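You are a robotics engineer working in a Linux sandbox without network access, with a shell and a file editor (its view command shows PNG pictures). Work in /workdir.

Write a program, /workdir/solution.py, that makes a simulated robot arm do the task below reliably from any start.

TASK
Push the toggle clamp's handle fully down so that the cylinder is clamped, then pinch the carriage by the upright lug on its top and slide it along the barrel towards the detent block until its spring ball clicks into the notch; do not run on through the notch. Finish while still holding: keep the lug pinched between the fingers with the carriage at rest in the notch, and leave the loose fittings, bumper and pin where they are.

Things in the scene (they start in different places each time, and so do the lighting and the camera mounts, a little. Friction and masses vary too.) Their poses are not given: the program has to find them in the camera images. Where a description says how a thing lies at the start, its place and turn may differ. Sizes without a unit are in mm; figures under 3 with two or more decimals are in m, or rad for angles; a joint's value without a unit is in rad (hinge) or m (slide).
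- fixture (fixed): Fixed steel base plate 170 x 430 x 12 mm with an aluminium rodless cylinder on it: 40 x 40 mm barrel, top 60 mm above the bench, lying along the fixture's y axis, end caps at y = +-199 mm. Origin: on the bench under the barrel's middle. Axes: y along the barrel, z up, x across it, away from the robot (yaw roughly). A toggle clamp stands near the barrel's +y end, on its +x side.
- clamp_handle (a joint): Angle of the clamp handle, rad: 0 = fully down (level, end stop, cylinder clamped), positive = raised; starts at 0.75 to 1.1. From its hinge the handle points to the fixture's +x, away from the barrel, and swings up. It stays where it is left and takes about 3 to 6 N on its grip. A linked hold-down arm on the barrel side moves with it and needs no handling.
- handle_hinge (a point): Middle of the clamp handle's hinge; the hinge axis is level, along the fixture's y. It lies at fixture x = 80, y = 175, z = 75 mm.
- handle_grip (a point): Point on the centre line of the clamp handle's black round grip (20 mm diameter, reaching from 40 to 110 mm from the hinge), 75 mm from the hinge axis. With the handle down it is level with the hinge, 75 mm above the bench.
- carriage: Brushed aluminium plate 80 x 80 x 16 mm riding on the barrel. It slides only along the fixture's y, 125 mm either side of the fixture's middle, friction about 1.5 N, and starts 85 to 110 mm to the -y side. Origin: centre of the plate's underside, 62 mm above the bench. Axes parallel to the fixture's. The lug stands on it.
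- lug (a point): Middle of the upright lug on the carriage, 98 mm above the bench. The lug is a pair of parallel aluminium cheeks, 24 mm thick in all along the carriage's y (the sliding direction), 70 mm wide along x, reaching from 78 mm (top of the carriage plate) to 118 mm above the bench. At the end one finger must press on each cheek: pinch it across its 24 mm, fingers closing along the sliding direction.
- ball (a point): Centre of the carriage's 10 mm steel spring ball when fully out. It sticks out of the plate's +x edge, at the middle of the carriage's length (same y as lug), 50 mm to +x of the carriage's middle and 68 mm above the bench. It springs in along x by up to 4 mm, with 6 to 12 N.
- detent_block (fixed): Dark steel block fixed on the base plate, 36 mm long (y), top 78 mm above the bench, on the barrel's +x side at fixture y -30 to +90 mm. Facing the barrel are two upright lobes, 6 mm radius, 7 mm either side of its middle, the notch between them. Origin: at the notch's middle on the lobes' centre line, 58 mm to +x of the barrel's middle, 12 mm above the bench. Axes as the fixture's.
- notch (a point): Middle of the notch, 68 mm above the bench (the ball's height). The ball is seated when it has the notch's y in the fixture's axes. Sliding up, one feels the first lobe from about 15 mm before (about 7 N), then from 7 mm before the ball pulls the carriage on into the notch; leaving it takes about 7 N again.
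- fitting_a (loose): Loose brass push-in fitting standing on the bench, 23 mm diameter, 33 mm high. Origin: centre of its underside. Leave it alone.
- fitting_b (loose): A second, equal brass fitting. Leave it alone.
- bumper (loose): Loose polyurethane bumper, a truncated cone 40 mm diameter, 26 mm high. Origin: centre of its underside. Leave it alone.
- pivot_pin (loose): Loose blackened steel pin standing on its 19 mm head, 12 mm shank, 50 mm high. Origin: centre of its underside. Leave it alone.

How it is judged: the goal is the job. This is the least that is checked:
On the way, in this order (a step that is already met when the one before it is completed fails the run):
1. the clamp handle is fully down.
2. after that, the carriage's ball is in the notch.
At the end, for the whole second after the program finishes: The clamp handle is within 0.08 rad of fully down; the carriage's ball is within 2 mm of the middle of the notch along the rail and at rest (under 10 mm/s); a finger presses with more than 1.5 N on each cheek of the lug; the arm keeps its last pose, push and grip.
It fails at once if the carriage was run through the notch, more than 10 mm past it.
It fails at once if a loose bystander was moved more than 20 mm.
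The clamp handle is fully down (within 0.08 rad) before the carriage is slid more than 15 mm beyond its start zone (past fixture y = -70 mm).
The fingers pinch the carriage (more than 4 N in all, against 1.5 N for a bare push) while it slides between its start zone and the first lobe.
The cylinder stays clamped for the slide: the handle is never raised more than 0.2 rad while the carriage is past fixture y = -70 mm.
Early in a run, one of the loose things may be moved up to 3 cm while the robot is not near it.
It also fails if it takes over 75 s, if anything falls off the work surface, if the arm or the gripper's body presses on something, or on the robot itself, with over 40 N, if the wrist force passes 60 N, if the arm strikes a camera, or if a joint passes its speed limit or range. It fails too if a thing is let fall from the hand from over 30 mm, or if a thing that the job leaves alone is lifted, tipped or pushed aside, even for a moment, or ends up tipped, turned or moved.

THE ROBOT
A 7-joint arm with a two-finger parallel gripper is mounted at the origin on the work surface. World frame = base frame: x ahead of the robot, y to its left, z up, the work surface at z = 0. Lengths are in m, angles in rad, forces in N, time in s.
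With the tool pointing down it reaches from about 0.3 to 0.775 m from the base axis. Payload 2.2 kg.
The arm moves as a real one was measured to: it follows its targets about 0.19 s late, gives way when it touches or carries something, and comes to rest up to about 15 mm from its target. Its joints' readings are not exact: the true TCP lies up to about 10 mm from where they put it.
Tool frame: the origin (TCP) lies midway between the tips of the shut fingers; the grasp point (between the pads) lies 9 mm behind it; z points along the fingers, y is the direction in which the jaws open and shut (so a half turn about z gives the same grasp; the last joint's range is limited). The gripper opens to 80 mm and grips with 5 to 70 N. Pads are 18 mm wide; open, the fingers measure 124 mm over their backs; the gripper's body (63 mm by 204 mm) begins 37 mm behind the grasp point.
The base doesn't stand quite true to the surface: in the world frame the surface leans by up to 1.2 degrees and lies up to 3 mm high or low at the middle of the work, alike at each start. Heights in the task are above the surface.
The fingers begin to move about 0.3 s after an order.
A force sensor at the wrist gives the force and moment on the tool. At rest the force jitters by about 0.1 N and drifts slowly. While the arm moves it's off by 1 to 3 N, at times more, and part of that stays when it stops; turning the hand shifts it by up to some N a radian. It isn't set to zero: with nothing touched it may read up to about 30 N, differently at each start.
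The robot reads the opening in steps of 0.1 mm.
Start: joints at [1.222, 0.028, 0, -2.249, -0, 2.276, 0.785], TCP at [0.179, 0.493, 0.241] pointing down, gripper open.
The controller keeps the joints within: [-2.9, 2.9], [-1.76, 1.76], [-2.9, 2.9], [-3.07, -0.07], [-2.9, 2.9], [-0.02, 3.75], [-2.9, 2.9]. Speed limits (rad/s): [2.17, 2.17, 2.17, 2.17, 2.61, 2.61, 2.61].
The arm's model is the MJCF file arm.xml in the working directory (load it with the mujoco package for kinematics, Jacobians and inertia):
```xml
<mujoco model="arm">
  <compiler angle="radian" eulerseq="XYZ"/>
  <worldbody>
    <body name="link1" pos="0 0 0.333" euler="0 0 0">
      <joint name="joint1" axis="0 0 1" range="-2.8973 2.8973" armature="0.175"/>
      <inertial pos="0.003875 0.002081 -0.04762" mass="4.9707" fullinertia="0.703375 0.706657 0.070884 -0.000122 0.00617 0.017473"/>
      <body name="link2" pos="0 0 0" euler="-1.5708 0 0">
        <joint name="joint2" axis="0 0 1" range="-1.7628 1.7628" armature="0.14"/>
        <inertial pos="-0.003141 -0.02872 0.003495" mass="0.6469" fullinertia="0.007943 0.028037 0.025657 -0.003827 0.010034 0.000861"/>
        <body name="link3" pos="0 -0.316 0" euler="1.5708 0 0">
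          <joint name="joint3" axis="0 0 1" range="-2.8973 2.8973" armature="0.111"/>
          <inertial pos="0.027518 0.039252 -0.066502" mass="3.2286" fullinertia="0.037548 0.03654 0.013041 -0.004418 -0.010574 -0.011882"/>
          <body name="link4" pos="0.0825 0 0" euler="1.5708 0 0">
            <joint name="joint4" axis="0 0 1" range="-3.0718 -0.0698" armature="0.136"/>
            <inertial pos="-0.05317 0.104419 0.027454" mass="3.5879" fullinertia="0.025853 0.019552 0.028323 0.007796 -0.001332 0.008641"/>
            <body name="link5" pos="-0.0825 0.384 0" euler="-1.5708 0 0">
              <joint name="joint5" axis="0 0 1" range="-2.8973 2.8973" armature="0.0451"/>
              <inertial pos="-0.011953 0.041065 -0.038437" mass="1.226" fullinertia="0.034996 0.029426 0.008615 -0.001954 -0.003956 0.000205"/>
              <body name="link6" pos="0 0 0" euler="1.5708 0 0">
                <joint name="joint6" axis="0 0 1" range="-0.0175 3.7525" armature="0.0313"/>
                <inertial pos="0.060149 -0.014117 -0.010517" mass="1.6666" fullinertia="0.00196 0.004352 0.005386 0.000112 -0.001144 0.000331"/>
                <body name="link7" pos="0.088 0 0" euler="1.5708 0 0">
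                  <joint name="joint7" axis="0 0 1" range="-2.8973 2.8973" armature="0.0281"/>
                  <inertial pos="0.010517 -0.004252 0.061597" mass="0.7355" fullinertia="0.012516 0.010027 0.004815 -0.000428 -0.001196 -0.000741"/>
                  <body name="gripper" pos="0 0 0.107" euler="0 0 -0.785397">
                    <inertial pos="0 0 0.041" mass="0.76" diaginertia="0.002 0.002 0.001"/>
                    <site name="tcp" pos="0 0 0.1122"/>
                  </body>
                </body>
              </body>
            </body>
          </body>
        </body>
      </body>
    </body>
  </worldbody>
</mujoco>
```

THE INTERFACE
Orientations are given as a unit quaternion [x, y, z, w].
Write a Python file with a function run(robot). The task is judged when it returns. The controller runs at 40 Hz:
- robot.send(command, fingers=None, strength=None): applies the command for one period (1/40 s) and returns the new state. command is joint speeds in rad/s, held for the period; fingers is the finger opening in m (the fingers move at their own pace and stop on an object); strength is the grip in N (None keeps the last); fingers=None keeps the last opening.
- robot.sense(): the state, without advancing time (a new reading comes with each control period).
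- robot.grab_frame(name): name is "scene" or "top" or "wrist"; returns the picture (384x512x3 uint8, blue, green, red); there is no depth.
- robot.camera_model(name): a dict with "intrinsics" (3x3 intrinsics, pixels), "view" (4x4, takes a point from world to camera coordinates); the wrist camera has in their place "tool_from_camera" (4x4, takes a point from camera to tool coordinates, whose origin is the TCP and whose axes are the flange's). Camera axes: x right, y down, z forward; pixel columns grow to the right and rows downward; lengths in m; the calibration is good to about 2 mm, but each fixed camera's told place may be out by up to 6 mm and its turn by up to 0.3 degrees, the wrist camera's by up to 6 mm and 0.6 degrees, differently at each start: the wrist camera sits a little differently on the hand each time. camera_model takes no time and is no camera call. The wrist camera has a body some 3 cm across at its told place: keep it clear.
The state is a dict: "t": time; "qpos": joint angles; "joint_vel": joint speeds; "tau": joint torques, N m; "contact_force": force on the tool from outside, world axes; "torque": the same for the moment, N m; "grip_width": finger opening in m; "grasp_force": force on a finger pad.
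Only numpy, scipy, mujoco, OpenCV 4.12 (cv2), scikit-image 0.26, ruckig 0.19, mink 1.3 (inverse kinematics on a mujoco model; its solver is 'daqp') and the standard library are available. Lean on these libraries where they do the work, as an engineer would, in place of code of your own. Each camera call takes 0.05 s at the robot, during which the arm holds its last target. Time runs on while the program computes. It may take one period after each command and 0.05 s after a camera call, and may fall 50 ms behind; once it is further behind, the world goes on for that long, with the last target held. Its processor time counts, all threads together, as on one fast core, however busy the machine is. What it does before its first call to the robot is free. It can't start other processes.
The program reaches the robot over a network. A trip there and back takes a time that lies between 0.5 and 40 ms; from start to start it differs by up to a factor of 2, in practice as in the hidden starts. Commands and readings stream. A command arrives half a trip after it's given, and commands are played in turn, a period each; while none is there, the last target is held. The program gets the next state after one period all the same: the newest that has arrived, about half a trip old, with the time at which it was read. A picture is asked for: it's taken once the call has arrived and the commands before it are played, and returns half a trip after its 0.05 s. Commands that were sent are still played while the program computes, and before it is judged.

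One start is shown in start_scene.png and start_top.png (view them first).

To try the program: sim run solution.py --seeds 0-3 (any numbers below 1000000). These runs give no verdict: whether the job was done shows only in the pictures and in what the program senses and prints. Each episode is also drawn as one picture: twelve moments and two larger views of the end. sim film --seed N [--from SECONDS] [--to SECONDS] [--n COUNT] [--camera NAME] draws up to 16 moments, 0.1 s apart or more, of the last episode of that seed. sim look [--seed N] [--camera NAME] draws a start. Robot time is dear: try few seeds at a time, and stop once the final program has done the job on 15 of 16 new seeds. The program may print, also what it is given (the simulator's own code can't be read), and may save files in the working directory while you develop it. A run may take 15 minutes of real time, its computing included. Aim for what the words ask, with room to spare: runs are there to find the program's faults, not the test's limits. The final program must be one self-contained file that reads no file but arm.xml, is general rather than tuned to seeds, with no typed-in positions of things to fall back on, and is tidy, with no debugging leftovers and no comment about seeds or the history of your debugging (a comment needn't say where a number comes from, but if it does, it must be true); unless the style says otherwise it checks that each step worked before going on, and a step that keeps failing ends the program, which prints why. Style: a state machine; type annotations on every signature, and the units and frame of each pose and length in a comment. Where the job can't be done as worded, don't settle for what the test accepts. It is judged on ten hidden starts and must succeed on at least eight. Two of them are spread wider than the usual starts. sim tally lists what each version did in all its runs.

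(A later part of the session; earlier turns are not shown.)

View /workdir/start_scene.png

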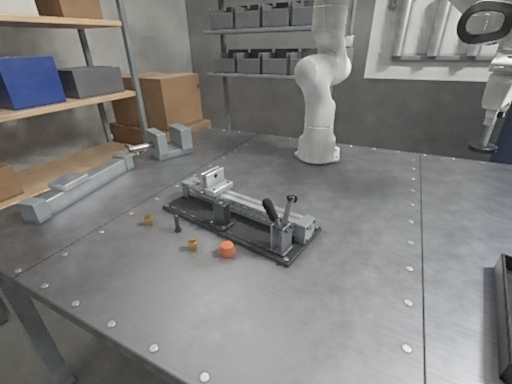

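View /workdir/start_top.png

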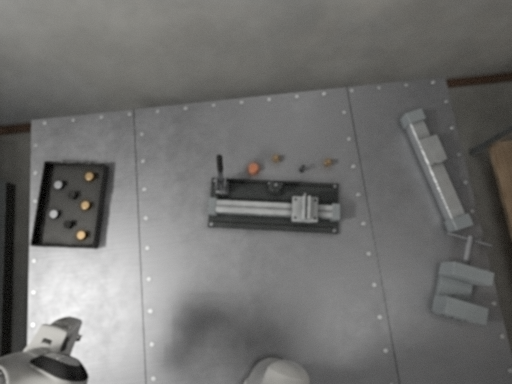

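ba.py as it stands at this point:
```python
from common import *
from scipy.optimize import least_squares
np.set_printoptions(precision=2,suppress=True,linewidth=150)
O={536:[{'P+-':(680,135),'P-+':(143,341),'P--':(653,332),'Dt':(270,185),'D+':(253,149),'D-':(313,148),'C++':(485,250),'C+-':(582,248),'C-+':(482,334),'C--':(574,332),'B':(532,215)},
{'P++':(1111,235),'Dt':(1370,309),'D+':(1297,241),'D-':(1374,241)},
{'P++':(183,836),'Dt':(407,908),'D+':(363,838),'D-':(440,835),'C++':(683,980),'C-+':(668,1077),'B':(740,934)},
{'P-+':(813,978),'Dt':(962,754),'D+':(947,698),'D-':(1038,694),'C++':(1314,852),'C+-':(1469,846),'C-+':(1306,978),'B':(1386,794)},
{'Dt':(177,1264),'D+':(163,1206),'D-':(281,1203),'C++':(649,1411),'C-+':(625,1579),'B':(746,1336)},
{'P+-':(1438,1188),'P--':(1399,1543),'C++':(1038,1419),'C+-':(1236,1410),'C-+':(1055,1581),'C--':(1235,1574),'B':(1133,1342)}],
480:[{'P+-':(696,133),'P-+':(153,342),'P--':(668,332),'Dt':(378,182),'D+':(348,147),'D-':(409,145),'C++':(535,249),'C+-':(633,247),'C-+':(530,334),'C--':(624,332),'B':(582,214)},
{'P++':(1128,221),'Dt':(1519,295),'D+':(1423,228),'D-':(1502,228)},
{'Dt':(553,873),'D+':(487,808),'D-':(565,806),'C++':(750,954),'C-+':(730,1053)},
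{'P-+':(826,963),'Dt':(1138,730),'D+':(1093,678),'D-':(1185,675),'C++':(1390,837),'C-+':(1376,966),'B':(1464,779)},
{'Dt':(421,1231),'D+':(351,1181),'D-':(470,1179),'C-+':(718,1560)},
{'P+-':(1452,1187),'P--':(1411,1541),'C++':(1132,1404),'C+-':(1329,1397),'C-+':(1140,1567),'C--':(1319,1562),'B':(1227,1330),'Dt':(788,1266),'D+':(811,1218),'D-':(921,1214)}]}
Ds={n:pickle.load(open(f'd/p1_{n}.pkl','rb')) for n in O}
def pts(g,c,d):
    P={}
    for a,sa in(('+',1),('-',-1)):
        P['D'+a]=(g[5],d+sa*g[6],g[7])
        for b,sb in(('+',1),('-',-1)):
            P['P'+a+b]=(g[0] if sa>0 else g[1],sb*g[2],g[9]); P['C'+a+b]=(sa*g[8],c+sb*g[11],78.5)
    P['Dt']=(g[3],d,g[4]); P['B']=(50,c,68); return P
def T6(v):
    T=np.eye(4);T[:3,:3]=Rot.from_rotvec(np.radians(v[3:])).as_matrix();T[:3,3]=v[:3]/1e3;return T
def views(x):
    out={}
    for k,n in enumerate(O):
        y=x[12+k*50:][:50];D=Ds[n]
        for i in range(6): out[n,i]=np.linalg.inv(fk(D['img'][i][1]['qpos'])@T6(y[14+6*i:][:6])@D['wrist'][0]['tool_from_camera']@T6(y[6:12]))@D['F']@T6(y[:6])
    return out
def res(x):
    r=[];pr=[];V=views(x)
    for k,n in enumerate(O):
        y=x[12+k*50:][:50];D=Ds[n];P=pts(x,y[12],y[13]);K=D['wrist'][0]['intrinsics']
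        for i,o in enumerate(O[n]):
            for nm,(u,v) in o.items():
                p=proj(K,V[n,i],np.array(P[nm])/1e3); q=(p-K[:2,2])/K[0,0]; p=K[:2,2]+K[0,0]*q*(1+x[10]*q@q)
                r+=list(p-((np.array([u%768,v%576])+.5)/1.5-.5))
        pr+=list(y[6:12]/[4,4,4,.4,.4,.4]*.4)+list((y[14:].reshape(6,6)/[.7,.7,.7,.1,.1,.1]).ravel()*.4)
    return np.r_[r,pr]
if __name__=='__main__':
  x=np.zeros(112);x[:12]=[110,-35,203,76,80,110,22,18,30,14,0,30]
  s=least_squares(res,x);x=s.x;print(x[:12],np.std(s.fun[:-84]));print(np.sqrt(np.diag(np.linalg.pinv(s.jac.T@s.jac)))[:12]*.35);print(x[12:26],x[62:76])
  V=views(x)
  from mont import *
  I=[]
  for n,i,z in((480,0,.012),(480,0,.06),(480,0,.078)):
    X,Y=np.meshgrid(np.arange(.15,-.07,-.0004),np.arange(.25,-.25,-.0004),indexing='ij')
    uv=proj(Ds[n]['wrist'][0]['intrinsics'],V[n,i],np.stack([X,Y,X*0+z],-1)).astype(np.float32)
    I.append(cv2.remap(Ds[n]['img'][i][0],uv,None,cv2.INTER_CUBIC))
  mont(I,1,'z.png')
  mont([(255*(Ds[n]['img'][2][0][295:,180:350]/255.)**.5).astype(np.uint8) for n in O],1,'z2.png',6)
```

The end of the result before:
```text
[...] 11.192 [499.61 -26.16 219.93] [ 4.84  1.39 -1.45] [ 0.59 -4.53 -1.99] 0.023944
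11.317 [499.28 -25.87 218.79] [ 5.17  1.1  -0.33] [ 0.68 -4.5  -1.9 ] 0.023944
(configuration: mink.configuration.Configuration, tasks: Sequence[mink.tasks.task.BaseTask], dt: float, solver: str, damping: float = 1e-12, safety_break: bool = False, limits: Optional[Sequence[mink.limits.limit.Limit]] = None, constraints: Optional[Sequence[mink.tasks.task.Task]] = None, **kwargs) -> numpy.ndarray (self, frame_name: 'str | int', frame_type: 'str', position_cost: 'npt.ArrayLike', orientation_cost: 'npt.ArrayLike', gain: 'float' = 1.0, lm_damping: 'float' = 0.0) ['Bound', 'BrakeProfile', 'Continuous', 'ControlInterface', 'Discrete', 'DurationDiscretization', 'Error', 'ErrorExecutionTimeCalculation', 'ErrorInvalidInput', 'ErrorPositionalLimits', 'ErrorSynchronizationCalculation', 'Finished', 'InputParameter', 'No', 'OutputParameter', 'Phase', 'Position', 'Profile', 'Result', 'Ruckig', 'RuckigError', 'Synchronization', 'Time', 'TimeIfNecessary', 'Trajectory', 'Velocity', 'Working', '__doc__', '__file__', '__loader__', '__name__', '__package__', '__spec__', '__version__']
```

```bash
cd /workdir; cat > solution.py <<'E'
"""Shut a toggle clamp, then slide a carriage into its detent and keep hold of it.

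Units are metres, radians, newtons and seconds unless a comment says otherwise.
A pose is a 4x4 matrix; one named a_from_b takes points from frame b to frame a.
Frames:
  world    the robot's base: x ahead, y left, z up.
  fixture  on the bench under the barrel's middle: y along the barrel, z up.
  tool     at the TCP: z along the fingers, y the direction the jaws move in.
  camera   x right, y down, z forward.
"""
from __future__ import annotations

from collections import Counter, deque
from dataclasses import dataclass, field
from enum import Enum, auto
from typing import Any, Callable, Iterator

import cv2
import mink
import mujoco
import numpy as np
import ruckig
from numpy.typing import ArrayLike
from scipy import ndimage
from scipy.optimize import least_squares
from scipy.spatial.transform import Rotation

Array = np.ndarray

PERIOD = 1 / 40  # s, control period
TIME_LIMIT = 72.0  # s, the program gives up after this
MAX_FAILURES = 3  # a state that fails this often ends the program

# The arm.
LAG_STEPS = 9  # control periods by which the readings trail the targets
JOINT_SPEED = 1.0  # rad/s, in free moves
JOINT_SPEED_CAP = 1.6  # rad/s, on any command
TRIM_GAIN = 2.0  # 1/s, integral action against joint friction
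TRIM_LIMIT = 0.06  # rad
BUMP_FORCE = 15.0  # N, means a collision in a move that should be free

# The fixture (m, fixture frame).
PLATE_MIDDLE_X = 0.020
PLATE_HALF = (0.085, 0.215)  # along x, y
BARREL_HALF = (0.020, 0.199)  # along x, y
HINGE = np.array([0.080, 0.175, 0.075])
GRIP_RADIUS = 0.010
LUG_THICKNESS = 0.024
CARRIAGE_START = (-0.125, -0.070)  # range of y in which the carriage is sought
NOTCH_RANGE = (-0.045, 0.105)  # range of y in which the notch is sought

# Wrist camera viewpoints: TCP position (m, fixture frame), yaw about the fixture's z (rad).
# Turning the hand between them reveals where the camera sits on it.
SURVEY_VIEWS = (((0.07, 0.02, 0.35), 0.0), ((0.05, -0.06, 0.26), 0.6), ((0.08, 0.08, 0.27), -0.6))
HANDLE_VIEW = (0.13, 0.08, 0.24)  # m, fixture frame: TCP position for seeing the lowered handle
CLEAR_HEIGHT = 0.22  # m, fixture z: a TCP at this height clears the raised handle

# Pushing the handle.
PUSH_RADIUS = 0.082  # m from the hinge, along the handle
PUSH_TILT = 0.25  # rad, fingers lean towards the fixture's +x, which extends the reach
PAD_HALF_WIDTH = 0.009  # m, along tool x
STOP_FORCE = 15.0  # N, well above what moving the handle takes
HANDLE_DOWN = 0.06  # rad, a handle seen below this angle counts as shut

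# Sliding the carriage.
PINCH_X, PINCH_Z = 0.008, 0.093  # m, fixture frame: the TCP while it holds the lug
HOVER_Z = 0.165  # m, fixture z: the TCP above the lug
PINCH_OPENING = 0.060  # m, between the fingers on the way down
PINCH_FORCE = 35.0  # N
STAGING_GAP = 0.022  # m before the notch along fixture y, short of the first lobe
CREEP_SPEED = 0.008  # m/s, over the lobe
SLIDE_FORCE_LIMIT = 28.0  # N
SEAT_TOLERANCE = 0.0012  # m along fixture y


class StepFailed(Exception):
    """A step's check did not pass; the step may be tried again."""


class OutOfTime(Exception):
    """The time for the job is used up."""


# ---------------------------------------------------------------- geometry

def make_pose(position: ArrayLike, rotvec: ArrayLike) -> Array:
    """Pose from a position (m) and a rotation vector (rad), both in the parent frame."""
    pose = np.eye(4)
    pose[:3, :3] = Rotation.from_rotvec(rotvec).as_matrix()
    pose[:3, 3] = position
    return pose


def transform(a_from_b: Array, points: Array) -> Array:
    """Take points (..., 3; m) from frame b to frame a."""
    return points @ a_from_b[:3, :3].T + a_from_b[:3, 3]


def hand_pose(position: ArrayLike, yaw: float = 0.0, tilt: float = 0.0) -> Array:
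    """fixture_from_tool, fingers down and jaws along the barrel, the TCP at position
    (m, fixture frame); yaw (rad) turns it about z, tilt (rad) leans the fingers to +x."""
    turn = Rotation.from_euler("ZYX", [yaw, -tilt, np.pi])
    return make_pose(position, turn.as_rotvec())


def handle_axes(angle: float) -> tuple[Array, Array]:
    """Unit vectors (fixture frame) along the handle at angle (rad) and out of its top side."""
    return (np.array([np.cos(angle), 0.0, np.sin(angle)]),
            np.array([-np.sin(angle), 0.0, np.cos(angle)]))


def push_pose(angle: float) -> Array:
    """fixture_from_tool at which the shut fingertips rest on a handle at angle (rad)."""
    along, up = handle_axes(angle)
    standoff = GRIP_RADIUS + PAD_HALF_WIDTH * abs(np.sin(angle - PUSH_TILT))  # m
    return hand_pose(HINGE + PUSH_RADIUS * along + standoff * up, tilt=PUSH_TILT)


def profile(start: ArrayLike, end: ArrayLike, speed: float) -> Iterator[Array]:
    """A straight, jerk-limited move, one sample a period; speed in start's unit per second."""
    size = len(start)
    request = ruckig.InputParameter(size)
    request.current_position = list(start)
    request.target_position = list(end)
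    request.max_velocity = [speed] * size
    request.max_acceleration = [2.5 * speed] * size
    request.max_jerk = [15.0 * speed] * size
    request.synchronization = ruckig.Synchronization.Phase
    path = ruckig.Trajectory(size)
    ruckig.Ruckig(size).calculate(request, path)
    for time in np.arange(PERIOD, path.duration + PERIOD, PERIOD):
        yield np.array(path.at_time(min(time, path.duration))[0])


class Kinematics:
    """Forward and inverse kinematics of the TCP."""

    def __init__(self) -> None:
        self.model = mujoco.MjModel.from_xml_path("arm.xml")
        self.data = mujoco.MjData(self.model)
        self.configuration = mink.Configuration(self.model)
        self.reach = mink.FrameTask("tcp", "site", 1.0, 0.3, lm_damping=1.0)
        self.upright_elbow = mink.PostureTask(self.model, cost=[0, 0, 0.1, 0, 0, 0, 0])
        self.upright_elbow.set_target(np.zeros(7))
        self.limits = [mink.ConfigurationLimit(self.model, min_distance_from_limits=0.1)]

    def forward(self, joints: Array) -> Array:
        """world_from_tool at the given joint angles (rad)."""
        self.data.qpos[:] = joints
        mujoco.mj_kinematics(self.model, self.data)
        pose = np.eye(4)
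        pose[:3, :3] = self.data.site("tcp").xmat.reshape(3, 3)
        pose[:3, 3] = self.data.site("tcp").xpos
        return pose

    def inverse(self, world_from_tool: Array, guess: Array) -> Array:
        """Joint angles (rad) near guess that put the tool at the pose."""
        self.configuration.update(guess)
        self.reach.set_target(mink.SE3.from_matrix(world_from_tool))
        for _ in range(100):
            step = mink.solve_ik(self.configuration, [self.reach, self.upright_elbow], 1.0,
                                 "daqp", damping=1e-6, limits=self.limits)
            self.configuration.integrate_inplace(step, 1.0)
            if np.linalg.norm(self.reach.compute_error(self.configuration)) < 1e-4:
                return self.configuration.q
        raise StepFailed("a pose is out of the arm's reach")


# ---------------------------------------------------------------- vision

@dataclass(frozen=True, eq=False)
class Screws:
    """A rigid pattern of round screw heads, its sizes measured from wrist pictures."""
    points: Array  # m, fixture frame, with the part that carries them at y = 0
    radii: tuple[float, ...]  # m
    polarity: int  # +1: brighter than their surroundings, -1: darker


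PLATE = Screws(np.array([[x, y, 0.014] for x in (-0.056, 0.096) for y in (-0.205, 0.205)]),
               (0.0055,) * 4, +1)
CARRIAGE = Screws(np.array([[x, y, 0.0785] for x in (-0.0292, 0.0292) for y in (-0.0312, 0.0312)]),
                  (0.0042,) * 4, -1)
DETENT = Screws(np.array([[0.0744, 0.0, 0.0794], [0.0927, -0.0213, 0.0217], [0.0927, 0.0213, 0.0217]]),
                (0.0045, 0.0035, 0.0035), +1)


@dataclass
class Picture:
    """A grey image with the camera geometry that ties it to a reference frame."""
    grey: Array  # logarithm of the brightness
    intrinsics: Array  # pixels
    camera_from_frame: Array

    def sample(self, points: Array) -> Array:
        """Image values at points (rows, columns, 3; m, reference frame); NaN outside the image."""
        pixels = project(self.intrinsics, self.camera_from_frame, points).astype(np.float32)
        return cv2.remap(self.grey, pixels, None, cv2.INTER_LINEAR, borderValue=np.nan)

    def rectify(self, centre: ArrayLike, half_cells: ArrayLike, cell: float) -> Array:
        """Level patch about centre (m, reference frame); rows run along x, cell in m."""
        x, y = grid(half_cells, cell)
        return self.sample(np.stack([x, y, np.zeros_like(x)], axis=-1) + centre)


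def log_grey(image: Array) -> Array:
    """Log brightness, in which contrast depends little on the lighting."""
    return np.log(cv2.cvtColor(image, cv2.COLOR_BGR2GRAY).astype(np.float32) + 15)


def project(intrinsics: Array, camera_from_frame: Array, points: Array) -> Array:
    """Pixels at which points (..., 3; m, in the pose's source frame) appear."""
    rays = transform(camera_from_frame, points) @ intrinsics.T
    return rays[..., :2] / rays[..., 2:]


def grid(half_cells: ArrayLike, cell: float) -> tuple[Array, Array]:
    """x and y offsets (m) of the cells of a patch from its middle; cell in m."""
    x, y = np.meshgrid(*(cell * np.arange(-n, n + 1) for n in half_cells), indexing="ij")
    return x, y


def peak(scores: Array) -> tuple[int, ...]:
    """Index of the highest score."""
    return np.unravel_index(np.argmax(scores), scores.shape)


def find_fixture(top: Picture) -> Array:
    """Rough world_from_fixture from a picture tied to the world frame:
    a dark plate on the lighter bench with a bright barrel along it."""
    cell, half_template = 0.004, 68  # m, cells
    centre = np.array([0.53, 0.0, 0.02])  # m, world frame: middle of the arm's reach ahead
    half_search = np.array([60, 85])  # cells
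    bench = top.rectify(centre, half_search + half_template, cell)
    bench = np.nan_to_num(bench, nan=np.nanmedian(bench))
    u, v = grid((half_template, half_template), cell)
    best_contrast, best_pose = 0.15, None
    for yaw in np.radians(np.arange(-50, 51, 2)):
        x, y = u * np.cos(yaw) + v * np.sin(yaw), v * np.cos(yaw) - u * np.sin(yaw)  # m, fixture
        outside = np.maximum(abs(x - PLATE_MIDDLE_X) - PLATE_HALF[0], abs(y) - PLATE_HALF[1])
        barrel = (abs(x) < BARREL_HALF[0]) & (abs(y) < BARREL_HALF[1])
        plate = (outside < 0) & ~barrel
        rim = (outside >= 0) & (outside < 0.025)
        template = 0.6 * rim / rim.sum() + 0.4 * barrel / barrel.sum() - plate / plate.sum()
        contrast = cv2.matchTemplate(bench, template.astype(np.float32), cv2.TM_CCORR)
        if contrast.max() > best_contrast:
            place = centre[:2] + cell * (peak(contrast) - half_search)  # m, world frame
            best_contrast, best_pose = contrast.max(), make_pose([*place, 0.0], [0.0, 0.0, yaw])
    if best_pose is None:
        raise StepFailed("the top camera does not show the fixture")
    return best_pose


def disc_scores(patch: Array, radius: float) -> Array:
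    """Correlation of the patch with a bright disc (radius in cells), damped where the
    contrast is faint and zero where too much of the disc's surroundings is unseen."""
    half = int(1.6 * radius)
    distance = np.hypot(*grid((half, half), 1.0))
    window = (distance <= half).astype(float)
    disc = np.clip(radius + 0.5 - distance, 0.0, 1.0)
    seen = np.isfinite(patch).astype(float)
    values = np.nan_to_num(patch).astype(float)
    area = np.maximum(cv2.filter2D(seen, -1, window), 1.0)
    mean, square, share, product = (
        cv2.filter2D(image, -1, kernel) / area
        for image, kernel in ((values, window), (values ** 2, window), (seen, disc), (values, disc)))
    spread = (np.maximum(square - mean ** 2, 0.0) + 0.05 ** 2) * np.maximum(share * (1 - share), 0.1)
    return (product - mean * share) / np.sqrt(spread) * (area > 0.87 * window.sum())


def find_screws(picture: Picture, screws: Screws, part_y: float, search: ArrayLike,
                slack: float) -> dict[int, Array]:
    """Where the visible screws of a pattern appear to be (m, fixture frame), by their index.

    The pattern is expected at fixture y = part_y (m) and may be off as a whole by
    search (m along fixture x, y), and each screw by slack (m) more."""
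    cell = 0.0005  # m
    half_search, half_slack = np.round(np.divide(search, cell)).astype(int), round(slack / cell)
    size = 2 * half_slack + 1
    points = screws.points + [0.0, part_y, 0.0]
    maps = []
    for point, radius in zip(points, screws.radii):
        border = int(2 * radius / cell)
        patch = picture.rectify(point, half_search + half_slack + border, cell)
        maps.append(disc_scores(screws.polarity * patch, radius / cell)[border:-border, border:-border])
    votes = sum(ndimage.maximum_filter(np.maximum(m, 0) ** 3, size) + 0.1 * m for m in maps)
    row, column = peak(votes[half_slack:-half_slack, half_slack:-half_slack])
    found = {}
    for index, scores in enumerate(maps):
        near = scores[row:row + size, column:column + size]
        if near.max() > 0.62 and all(0 < i < size - 1 for i in peak(near)):
            middle = ndimage.center_of_mass(np.maximum(near - 0.88 * near.max(), 0))
            shift = cell * (np.add(middle, (row, column)) - half_search - half_slack)
            found[index] = points[index] + [*shift, 0.0]
    return found


def find_handle(pictures: list[Picture]) -> float:
    """The handle's angle (rad) from pictures tied to the fixture frame: the angle at
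    which both outlines of the black grip are darker inside than outside."""
    angles = np.arange(-0.2, 1.4, 0.01)
    stations = np.linspace(0.055, 0.100, 24)  # m from the hinge, along the handle
    across = GRIP_RADIUS * np.array([1.35, 1.2, 1.05, 0.95, 0.8, 0.65])  # m from the grip's axis
    scores = np.zeros(len(angles))
    for picture in pictures:
        eye = np.linalg.inv(picture.camera_from_frame)[:3, 3]  # m, fixture frame
        for i, angle in enumerate(angles):
            along, _ = handle_axes(angle)
            side = np.cross(along, eye - HINGE)
            side /= np.linalg.norm(side)
            axis = HINGE + stations[:, None, None] * along
            edges = []
            for sign in (-1, 1):
                band = picture.sample(axis + sign * across[:, None] * side)
                edges.append(np.nan_to_num(band[:, :3].mean(axis=1) - band[:, 3:].mean(axis=1)))
            scores[i] += np.sqrt(np.prod(np.maximum(edges, 0.0), axis=0)).mean() / len(pictures)
    if scores.max() < 0.12:
        raise StepFailed("the wrist camera does not show the handle")
    return float(angles[np.argmax(scores)])


@dataclass
class Shot:
    """A wrist image, the joint readings (rad) at that time, and the screws found in it."""
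    grey: Array
    joints: Array
    sightings: list[tuple[Screws, int, Array]] = field(default_factory=list)  # pattern, index, pixel


class Scene:
    """The fixture, its parts and the robot's own errors, fitted together to the wrist shots."""

    # Layout of the unknowns.
    FIXTURE = slice(0, 6)  # correction to the rough pose: m, rad, fixture frame
    CAMERA = slice(6, 12)  # correction to the told mount: m, rad, camera frame
    JOINTS = slice(12, 19)  # rad, true angle less reading
    PART_Y = {CARRIAGE: 19, DETENT: 20}  # m, fixture y
    SPREAD = np.array([0.02, 0.02, 0.004, 0.012, 0.012, 0.06] + [0.003] * 3 + [0.005] * 3
                      + [0.006] * 4 + [0.015] * 3 + [0.2] * 2)  # expected size of each error
    PIXEL_NOISE = 0.5

    def __init__(self, kinematics: Kinematics, wrist: dict[str, Array], rough_pose: Array) -> None:
        self.kinematics = kinematics
        self.intrinsics = np.asarray(wrist["intrinsics"])  # pixels
        self.told_mount = np.asarray(wrist["tool_from_camera"])
        self.rough_pose = rough_pose  # world_from_fixture
        self.prior = np.r_[np.zeros(19), np.mean(CARRIAGE_START), np.mean(NOTCH_RANGE)]
        self.values = self.prior.copy()
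        self.shots: list[Shot] = []

    def part_y(self, screws: Screws) -> float:
        """Fixture y (m) of the part that carries the screws."""
        return float(self.values[self.PART_Y[screws]]) if screws in self.PART_Y else 0.0

    def world_from_fixture(self) -> Array:
        """The fixture's fitted pose."""
        return self.rough_pose @ make_pose(*self.values[self.FIXTURE].reshape(2, 3))

    def fixture_from_tool(self, joints: Array) -> Array:
        """The tool's pose at the given joint readings (rad)."""
        world_from_tool = self.kinematics.forward(joints + self.values[self.JOINTS])
        return np.linalg.solve(self.world_from_fixture(), world_from_tool)

    def joints_for(self, fixture_from_tool: Array, guess: Array) -> Array:
        """Joint readings (rad), near guess, at which the tool has the given pose."""
        offsets = self.values[self.JOINTS]
        goal = self.world_from_fixture() @ fixture_from_tool
        return self.kinematics.inverse(goal, guess + offsets) - offsets

    def picture(self, shot: Shot) -> Picture:
        """The shot, tied to the fixture frame."""
        tool_from_camera = self.told_mount @ make_pose(*self.values[self.CAMERA].reshape(2, 3))
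        fixture_from_camera = self.fixture_from_tool(shot.joints) @ tool_from_camera
        return Picture(shot.grey, self.intrinsics, np.linalg.inv(fixture_from_camera))

    def add(self, shot: Shot) -> None:
        """Find the screws in a shot of the unmoved carriage and fit everything anew."""
        if self.shots:
            windows = {screws: ((0.012, 0.012), 0.003) for screws in (PLATE, CARRIAGE, DETENT)}
        else:
            windows = {PLATE: ((0.025, 0.025), 0.012),
                       CARRIAGE: ((0.030, 0.020 + np.ptp(CARRIAGE_START) / 2), 0.003),
                       DETENT: ((0.030, 0.020 + np.ptp(NOTCH_RANGE) / 2), 0.003)}
        self.shots.append(shot)
        self._sight(shot, windows)
        self._fit()

    def confirm(self) -> None:
        """Seek every screw again close to its fitted place and check that enough are there."""
        for shot in self.shots:
            self._sight(shot, {screws: ((0.0, 0.0), 0.004) for screws in (PLATE, CARRIAGE, DETENT)})
        self._fit()
        patterns = [screws for shot in self.shots for screws, _, _ in shot.sightings]
        good = Counter(screws for screws, error in zip(patterns, self._pixel_errors())
                       if np.linalg.norm(error) < 4 * self.PIXEL_NOISE)
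        for name, screws in (("base plate", PLATE), ("carriage", CARRIAGE), ("detent block", DETENT)):
            if good[screws] < 3:
                raise StepFailed(f"the wrist camera does not show the {name} clearly")

    def _sight(self, shot: Shot, windows: dict[Screws, tuple[ArrayLike, float]]) -> None:
        """Note the screws' pixels; windows holds each pattern's search and slack (m, fixture)."""
        picture = self.picture(shot)
        shot.sightings = [
            (screws, index, project(self.intrinsics, picture.camera_from_frame, point))
            for screws, window in windows.items()
            for index, point in find_screws(picture, screws, self.part_y(screws), *window).items()]

    def _pixel_errors(self) -> Array:
        """Predicted less seen pixel, one row for each sighting."""
        errors = []
        for shot in self.shots:
            camera_from_fixture = self.picture(shot).camera_from_frame
            for screws, index, pixel in shot.sightings:
                point = screws.points[index] + [0.0, self.part_y(screws), 0.0]
                errors.append(project(self.intrinsics, camera_from_fixture, point) - pixel)
        return np.reshape(errors, (-1, 2))

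    def _fit(self) -> None:
        """Least squares over all sightings, with stray ones weighted down."""
        def residuals(scaled: Array) -> Array:
            self.values = self.prior + scaled * self.SPREAD
            errors = self._pixel_errors().ravel() / self.PIXEL_NOISE
            return np.r_[errors / (1 + (errors / 2) ** 2) ** 0.3, scaled]

        start = (self.values - self.prior) / self.SPREAD
        fit = least_squares(residuals, start, ftol=1e-4, max_nfev=30)
        self.values = self.prior + fit.x * self.SPREAD


# ---------------------------------------------------------------- motion

class Arm:
    """Streams joint targets, trims away the sag due to friction, and reads the sensors."""

    def __init__(self, robot: Any) -> None:
        self.robot = robot
        self.state = robot.sense()
        self.goal = self.joints  # rad, where the joints should be
        self.target = self.joints  # rad, what the controller holds: goal plus trim
        self.trim = np.zeros(7)  # rad
        self.past_goals = deque([self.goal], maxlen=LAG_STEPS)
        self.forces = deque([self.state["contact_force"]], maxlen=4)  # N, world axes
        self.force_zero = np.mean(self.forces, axis=0)
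        self.opening: float | None = None  # m, ordered gap between the fingers

    @property
    def joints(self) -> Array:
        """Joint readings (rad)."""
        return np.array(self.state["qpos"])

    @property
    def force(self) -> Array:
        """Smoothed force on the tool (N, world axes) since it was last zeroed."""
        return np.mean(self.forces, axis=0) - self.force_zero

    def zero_force(self) -> None:
        """Take the present reading as that of a tool that touches nothing."""
        self.force_zero = np.mean(self.forces, axis=0)

    def step(self, goal: Array, trimmed: bool = True) -> None:
        """Head for goal (rad) for one period. Untrimmed, the arm yields to what it holds."""
        self.goal = goal
        self.past_goals.append(goal)
        error = self.past_goals[0] - self.joints if trimmed else -self.trim
        self.trim = np.clip(self.trim + TRIM_GAIN * PERIOD * np.clip(error, -0.03, 0.03),
                            -TRIM_LIMIT, TRIM_LIMIT)
        speeds = np.clip((goal + self.trim - self.target) / PERIOD, -JOINT_SPEED_CAP, JOINT_SPEED_CAP)
        self.target = self.target + speeds * PERIOD
        self.state = self.robot.send(speeds, fingers=self.opening, strength=PINCH_FORCE)
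        self.forces.append(self.state["contact_force"])
        if self.state["t"] > TIME_LIMIT:
            raise OutOfTime

    def hold(self, duration: float, trimmed: bool = True) -> None:
        """Keep the goal for duration (s)."""
        for _ in range(round(duration / PERIOD)):
            self.step(self.goal, trimmed)

    def shoot(self) -> Shot:
        """Let the arm come to rest with its target frozen, then take a wrist picture."""
        recent = deque(maxlen=6)
        for _ in range(round(1.5 / PERIOD)):
            self.state = self.robot.send(np.zeros(7))
            self.forces.append(self.state["contact_force"])
            recent.append(self.joints)
            if len(recent) == recent.maxlen and np.ptp(recent, axis=0).max() < 4e-4:
                break
        image = self.robot.grab_frame("wrist")
        self.state = self.robot.sense()
        return Shot(log_grey(image), self.joints)


# ---------------------------------------------------------------- the job

class State(Enum):
    SURVEY = auto()
    PUSH_HANDLE = auto()
    PINCH_LUG = auto()
    SLIDE = auto()
    SEAT = auto()
    DONE = auto()


class Job:
    """The state machine: each state does a step, checks it and returns the next state."""

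    def __init__(self, robot: Any) -> None:
        self.kinematics = Kinematics()
        self.robot = robot
        self.arm = Arm(robot)
        self.home = self.arm.joints  # rad, leaves the top camera a free view
        self.scene: Scene
        self.handle_angle = 0.0  # rad, as last seen
        self.lug_y = 0.0  # m, fixture y of the lug when it was last free
        self.rail_goal = 0.0  # m, fixture y to which the pinching TCP is sent

    def run(self) -> None:
        """Go through the states, trying a failed one again a few times."""
        steps: dict[State, Callable[[], State]] = {
            State.SURVEY: self.survey, State.PUSH_HANDLE: self.push_handle,
            State.PINCH_LUG: self.pinch_lug, State.SLIDE: self.slide, State.SEAT: self.seat}
        state, failures = State.SURVEY, Counter()
        while state is not State.DONE:
            try:
                state = steps[state]()
            except StepFailed as failure:
                failures[state] += 1
                print(f"{state.name} failed: {failure}")
                if failures[state] == MAX_FAILURES:
                    print(f"Giving up: {state.name} failed {MAX_FAILURES} times.")
                    return
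            except OutOfTime:
                print(f"Giving up: out of time in {state.name}.")
                return
        print("Done: the clamp is shut and the carriage is held in the notch.")

    # States.

    def survey(self) -> State:
        """Find the fixture roughly from above, then closely with the wrist camera."""
        self.move_joints(self.home)
        top = self.robot.camera_model("top")
        rough_pose = find_fixture(Picture(log_grey(self.robot.grab_frame("top")),
                                          np.asarray(top["intrinsics"]), np.asarray(top["view"])))
        self.scene = Scene(self.kinematics, self.robot.camera_model("wrist"), rough_pose)
        for position, yaw in SURVEY_VIEWS:
            self.move(hand_pose(position, yaw))
            self.scene.add(self.arm.shoot())
        self.scene.confirm()
        self.handle_angle = find_handle([self.scene.picture(shot) for shot in self.scene.shots])
        self.lug_y = self.scene.part_y(CARRIAGE)
        print(f"Handle at {self.handle_angle:.2f} rad, carriage at y = {self.lug_y * 1e3:.1f} mm, "
              f"notch at y = {self.scene.part_y(DETENT) * 1e3:.1f} mm.")
        return State.PUSH_HANDLE

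    def push_handle(self) -> State:
        """Press the grip along its arc with shut fingers; feel the end stop, then look."""
        start = self.handle_angle + 0.18  # rad, leaves a gap above the grip
        self.arm.opening = 0.0
        self.rise(CLEAR_HEIGHT)
        above = push_pose(start)
        above[2, 3] = CLEAR_HEIGHT
        self.move(above)
        self.move_straight(push_pose(start), 0.10)
        self.arm.hold(0.5)
        self.arm.zero_force()
        angle, pressure = start, 0.0  # rad, N
        while angle > -0.25 and pressure < STOP_FORCE:
            angle -= PERIOD * np.interp(angle, [0.05, 0.3], [0.15, 0.45])
            self.step(push_pose(angle))
            pressure = np.linalg.norm(self.arm.force)
        self.arm.hold(0.2, trimmed=False)
        self.move_straight(push_pose(max(angle, 0.0) + 0.3), 0.08, guarded=False)
        self.rise(CLEAR_HEIGHT)
        self.move(hand_pose(HANDLE_VIEW, tilt=PUSH_TILT))
        self.scene.add(self.arm.shoot())
        self.handle_angle = find_handle([self.scene.picture(self.scene.shots[-1])])
        outcome = f"pressed with {pressure:.0f} N and seen at {self.handle_angle:.2f} rad"
        if pressure < STOP_FORCE or self.handle_angle > HANDLE_DOWN:
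            raise StepFailed(f"the handle may not be down: {outcome}")
        print(f"Handle down: {outcome}.")
        return State.PINCH_LUG

    def pinch_lug(self) -> State:
        """Lower the open fingers either side of the lug and shut them."""
        self.arm.opening = PINCH_OPENING
        if self.tcp()[2] < HOVER_Z - 0.02:
            self.arm.hold(0.8, trimmed=False)
            self.rise(HOVER_Z)
        self.move(hand_pose((PINCH_X, self.lug_y, HOVER_Z)))
        self.arm.hold(0.5)
        self.arm.zero_force()
        self.rail_goal = self.lug_y
        self.move_straight(hand_pose((PINCH_X, self.lug_y, PINCH_Z)), 0.07)
        self.arm.hold(0.6)
        self.arm.zero_force()
        self.arm.opening = 0.0
        self.arm.hold(0.6)
        self.arm.hold(0.6, trimmed=False)
        if not self.holding():
            raise StepFailed(f"no lug between the fingers at {self.arm.state['grip_width'] * 1e3:.1f} mm")
        return State.SLIDE

    def slide(self) -> State:
        """Bring the carriage up to just short of the first lobe."""
        staging_y = self.scene.part_y(DETENT) - STAGING_GAP  # m, fixture y
        for y, in profile([self.rail_goal], [staging_y], 0.05):
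            self.rail_step(y)
        self.arm.hold(0.4, trimmed=False)
        if abs(self.tcp()[1] - staging_y) > 0.015:
            raise StepFailed("the carriage did not follow along the barrel")
        return State.SEAT

    def seat(self) -> State:
        """Creep over the lobe until the ball drops in, stop pushing, and look at the result."""
        if not self.holding():
            self.lug_y = self.tcp()[1]
            return State.PINCH_LUG
        gap = self.gap_to_notch()
        seat_y, direction = self.tcp()[1] + gap, np.sign(gap)  # m, fixture y of the seated TCP
        while direction * (seat_y - self.tcp()[1]) > 0.001:
            if direction * (self.rail_goal - seat_y) > 0.025:
                raise StepFailed("the carriage stalled short of the notch")
            self.rail_step(self.rail_goal + direction * CREEP_SPEED * PERIOD)
        self.relax()
        gap = self.gap_to_notch()
        if abs(gap) > SEAT_TOLERANCE:
            raise StepFailed(f"the ball is {gap * 1e3:.1f} mm short of the notch")
        if not self.holding():
            raise StepFailed("the lug slipped from the fingers")
        print(f"Ball seen {abs(gap) * 1e3:.1f} mm from the middle of the notch.")
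        return State.DONE

    # Sensing.

    def tcp(self) -> Array:
        """Measured TCP position (m, fixture frame)."""
        return self.scene.fixture_from_tool(self.arm.joints)[:3, 3]

    def holding(self) -> bool:
        """Whether the fingers press on something as thick as the lug."""
        state = self.arm.state
        return abs(state["grip_width"] - LUG_THICKNESS) < 0.004 and state["grasp_force"] > 5.0

    def gap_to_notch(self) -> float:
        """Notch less carriage position (m along fixture y), both from one wrist picture."""
        picture = self.scene.picture(self.arm.shoot())
        places = []
        for screws, expected_y in ((DETENT, self.scene.part_y(DETENT)), (CARRIAGE, self.tcp()[1])):
            found = find_screws(picture, screws, expected_y, (0.006, 0.008), 0.002)
            if not found:
                raise StepFailed("the wrist camera does not show both carriage and detent block")
            places.append(np.mean([point[1] - screws.points[i, 1] for i, point in found.items()]))
        return float(places[0] - places[1])

    # Moves.

    def step(self, fixture_from_tool: Array, trimmed: bool = True) -> None:
        """Head for a nearby tool pose for one period."""
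        self.arm.step(self.scene.joints_for(fixture_from_tool, self.arm.goal), trimmed)

    def guard(self, limit: float) -> None:
        """Stop pushing and fail the step if the tool feels more than limit (N)."""
        force = np.linalg.norm(self.arm.force)
        if force > limit:
            for joints in profile(self.arm.goal, self.arm.joints, JOINT_SPEED):
                self.arm.step(joints, trimmed=False)
            self.arm.hold(0.5, trimmed=False)
            self.rail_goal = self.scene.fixture_from_tool(self.arm.goal)[1, 3]
            raise StepFailed(f"the hand met {force:.0f} N")

    def move_joints(self, goal: Array) -> None:
        """Move through free space to the given joint readings (rad)."""
        for joints in profile(self.arm.goal, goal, JOINT_SPEED):
            self.arm.step(joints)

    def move(self, fixture_from_tool: Array) -> None:
        """Move through free space to a tool pose."""
        self.move_joints(self.scene.joints_for(fixture_from_tool, self.arm.goal))
        self.arm.hold(0.3)
        self.arm.zero_force()

    def move_straight(self, fixture_from_tool: Array, speed: float, guarded: bool = True) -> None:
        """Move in a line at speed (m/s) to a pose with the hand's present orientation."""
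        pose = fixture_from_tool.copy()
        start = self.scene.fixture_from_tool(self.arm.goal)[:3, 3]  # m, fixture frame
        for position in profile(start, fixture_from_tool[:3, 3], speed):
            pose[:3, 3] = position
            self.step(pose)
            if guarded:
                self.guard(BUMP_FORCE)

    def rise(self, height: float) -> None:
        """Lift the TCP straight up to at least height (m, fixture z)."""
        pose = self.scene.fixture_from_tool(self.arm.goal)
        if pose[2, 3] < height:
            pose[2, 3] = height
            self.move_straight(pose, 0.18, guarded=False)

    def rail_step(self, y: float) -> None:
        """Send the pinching TCP to fixture y (m) for one period."""
        self.rail_goal = y
        self.step(hand_pose((PINCH_X, y, PINCH_Z)), trimmed=False)
        self.guard(SLIDE_FORCE_LIMIT)

    def relax(self) -> None:
        """Yield along the rail for a second, so that the ball centres the carriage."""
        rail = self.scene.world_from_fixture()[:3, 1]  # unit vector, world frame
        for _ in range(round(1.0 / PERIOD)):
            speed = np.clip(0.002 * self.arm.force @ rail, -CREEP_SPEED, CREEP_SPEED)  # m/s
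            self.rail_step(self.rail_goal + speed * PERIOD)


def run(robot: Any) -> None:
    """Do the job."""
    Job(robot).run()
E
cat > devtail.py <<'E'

import pickle as _pk
class _W:
    def __init__(s,r): s.r=r; s.log=[]; s.img=[]; s.job=None
    def sense(s): return s.r.sense()
    def camera_model(s,n): return s.r.camera_model(n)
    def grab_frame(s,n):
        i=s.r.grab_frame(n); s.img.append((n,i,s.r.sense())); return i
    def send(s,c,fingers=None,strength=None):
        st=s.r.send(c,fingers=fingers,strength=strength); s.log.append((s.ph,s.job.arm.goal,s.job.arm.target,st)); return st
def run(robot):
    w=_W(robot); j=Job(w); w.job=j
    for n in ('survey','push_handle','pinch_lug','slide','seat'):
        def f(n=n,g=getattr(j,n)):
            w.ph=n; return g()
        setattr(j,n,f)
    try: j.run()
    finally:
        np.set_printoptions(precision=1,suppress=True,linewidth=200)
        sc=j.scene; name='d/r_%05d.pkl'%(int(abs(robot.camera_model('top')['view'][2,3])*1e7)%100000)
        print(name,sc.rough_pose[:2,3]*1e3,'yaw %.0f'%np.degrees(sc.rough_pose[1,0]),[len(s.sightings) for s in sc.shots],'rms %.2f max %.2f'%(sc._pixel_errors().std(),abs(sc._pixel_errors()).max()),'grip',j.arm.state['grip_width'],round(j.arm.state['grasp_force'],1),j.arm.force)
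        _pk.dump(dict(log=w.log,img=w.img,values=sc.values,rough=sc.rough_pose,wrist=robot.camera_model('wrist'),top=robot.camera_model('top')),open(name,'wb'))
E
cat > an.py <<'E'
from solution import *
import pickle,sys
np.set_printoptions(precision=1,suppress=True,linewidth=200)
def load(n):
    D=pickle.load(open(n,'rb'));sc=Scene(Kinematics(),D['wrist'],D['rough']);sc.values=D['values'];return D,sc
if __name__=='__main__':
  D,sc=load(sys.argv[1]);print(sc.values*1e3)
  for ph,g,t,s in D['log'][::int(sys.argv[2])]:
    if ph in sys.argv[3:]:
        T=sc.fixture_from_tool(s['qpos']);F=sc.world_from_fixture()[:3,:3].T@(s['contact_force']-D['log'][0][3]['contact_force'])
        print(ph[:5],'%.2f'%s['t'],T[:3,3]*1e3,(sc.fixture_from_tool(g)-T)[:3,3]*1e3,Rotation.from_matrix(T[:3,:3]@np.diag([1,-1,-1])).as_rotvec(degrees=True),'F',F,'%.1f %.1f'%(s['grip_width']*1e3,s['grasp_force']))
E
cat > t1.py <<'E'
from an import *
import time
for n in (536,480):
    D=pickle.load(open(f'd/p1_{n}.pkl','rb'));m,i=D['top'];t=time.process_time()
    F=find_fixture(Picture(log_grey(i),m['intrinsics'],m['view']));print(F[:3,3]*1e3,time.process_time()-t)
    sc=Scene(Kinematics(),D['wrist'][0],F)
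    for im,s in D['img']:
        t=time.process_time();sc.add(Shot(log_grey(im),s['qpos']));print(len(sc.shots[-1].sightings),sc.values*1e3,round(sc._pixel_errors().std(),2),round(time.process_time()-t,2))
    sc.confirm();t=time.process_time();print([find_handle([sc.picture(s)]) for s in (sc.shots[0],sc.shots[2])],time.process_time()-t)
    q=D['log'][0][0]
    for p in [hand_pose(*v) for v in SURVEY_VIEWS]+[push_pose(1.2),push_pose(0),push_pose(0.01)]:
        t=time.process_time();q=sc.joints_for(p,q);print(q,time.process_time()-t)
E
python t1.py
```

```text
[534. -96.   0.] 0.07551927999999997
9 [ -4.7 -13.    2.   -0.2   1.2  35.   -0.3  -0.4   1.    0.7  -0.5   0.2   0.3   1.9   0.3  -1.3   5.    2.2   2.5 -87.8  81.2] 0.29 0.2
4 [ -1.3  -7.4   2.2   5.5  -8.2  21.3  -0.2  -0.6   1.2   0.4  -1.1   1.5   0.1   4.7   0.5  -0.   13.5   7.8  15.5 -87.9  79.9] 0.38 0.08
6 [ -5.8  -4.8   4.9   7.9  -0.9  16.3  -1.2  -1.4   1.5  -3.2  -1.7   2.3   0.1   3.4   2.3   3.6  14.5  -3.5  22.9 -87.1  80.3] 0.39 0.08
7 [ -4.8  -4.9   5.    9.   -3.7  17.4  -1.1  -1.5   1.6  -4.4  -0.3   2.5   0.1   2.6   1.8   2.2  16.4   0.   20.6 -87.3  80.4] 0.4 0.08
5 [ -4.6  -4.9   5.    8.3  -3.8  17.3  -2.1  -1.7   1.2  -3.4   1.2   3.1   0.1   3.3   1.1   1.4  17.1   0.1  20.  -87.   80.6] 0.4 0.09
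6 [ -4.9  -4.6   4.8   9.7  -3.6  12.5  -2.7  -2.1   1.8  -4.5  -0.3   3.1   0.1   1.3  -0.3   0.1  15.8   0.8  22.6 -87.3  80.5] 0.42 0.09
[0.9400000000000011, 0.9400000000000011] 0.03157409999999983
[-0.2  0.2 -0.  -1.8 -0.   1.9  0.8] 0.0012995799999999669
[-0.3  0.2 -0.  -2.  -0.   2.2  0.1] 0.00042132999999999754
[-0.1  0.3 -0.  -1.8 -0.   2.1  1.5] 0.0004943699999999662
[ 0.1  0.4 -0.  -2.  -0.1  2.7  1.2] 0.0003441399999999373
[ 0.1  0.7 -0.  -1.7 -0.1  2.7  1.1] 0.0002783200000000541
[ 0.1  0.7 -0.  -1.7 -0.1  2.7  1.1] 0.00011896000000000129
[478. -32.   0.] 0.06536065000000013
9 [  -2.9  -12.4    1.7   -2.9   -0.9   27.8   -0.3   -0.4    0.9    0.2   -0.9   -0.     0.3    2.2    0.2   -2.     8.6   -3.4    2.1 -111.2   20.7] 0.15 0.21
4 [   1.8   -8.1    2.1    3.7   -7.     8.2   -0.2   -0.4    1.2    0.2   -0.     2.1    0.2    3.5    0.7   -1.7   17.8    4.5   17.7 -111.1   20.3] 0.16 0.07
5 [   1.    -6.2    3.5    5.6   -4.5    5.7   -0.6   -0.9    1.6   -1.6   -1.5    2.     0.2    2.4    1.5    1.7   18.2   -0.6   20.5 -111.    20.4] 0.16 0.07
6 [   1.8   -6.3    3.4    4.9   -6.2    6.1   -0.5   -1.     1.6   -1.5   -1.5    1.8    0.2    3.     1.2    2.    18.7    0.1   19.3 -111.2   20.5] 0.2 0.07
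5 [   1.5   -5.8    3.4    5.2   -5.2    6.2   -1.    -0.8    1.4   -0.7   -1.7    1.9    0.2    3.8    1.3    1.5   18.6    0.2   19.3 -110.9   20.6] 0.32 0.09
9 [   0.4   -5.9    1.8    5.1   -5.4    2.5   -1.6   -1.2    4.1   -0.7   -1.1    2.5    0.2    1.6    0.     0.7   18.1   -1.    21.8 -110.6   20.8] 0.37 0.1
[0.9400000000000011, 0.9500000000000011] 0.03437814000000028
[-0.  -0.   0.  -2.  -0.   2.   0.6] 0.0010173199999998772
[-0.2  0.1  0.  -2.2 -0.   2.2 -0.2] 0.0004494399999996901
[ 0.1  0.   0.  -2.1 -0.   2.2  1.3] 0.0005462400000002532
[ 0.3  0.2  0.  -2.4 -0.1  2.8  0.9] 0.00036724000000010193
[ 0.3  0.5  0.  -2.1 -0.1  2.9  0.9] 0.00029304000000029973
[ 0.3  0.5  0.  -2.1 -0.1  2.9  0.9] 0.00012937000000023957
```

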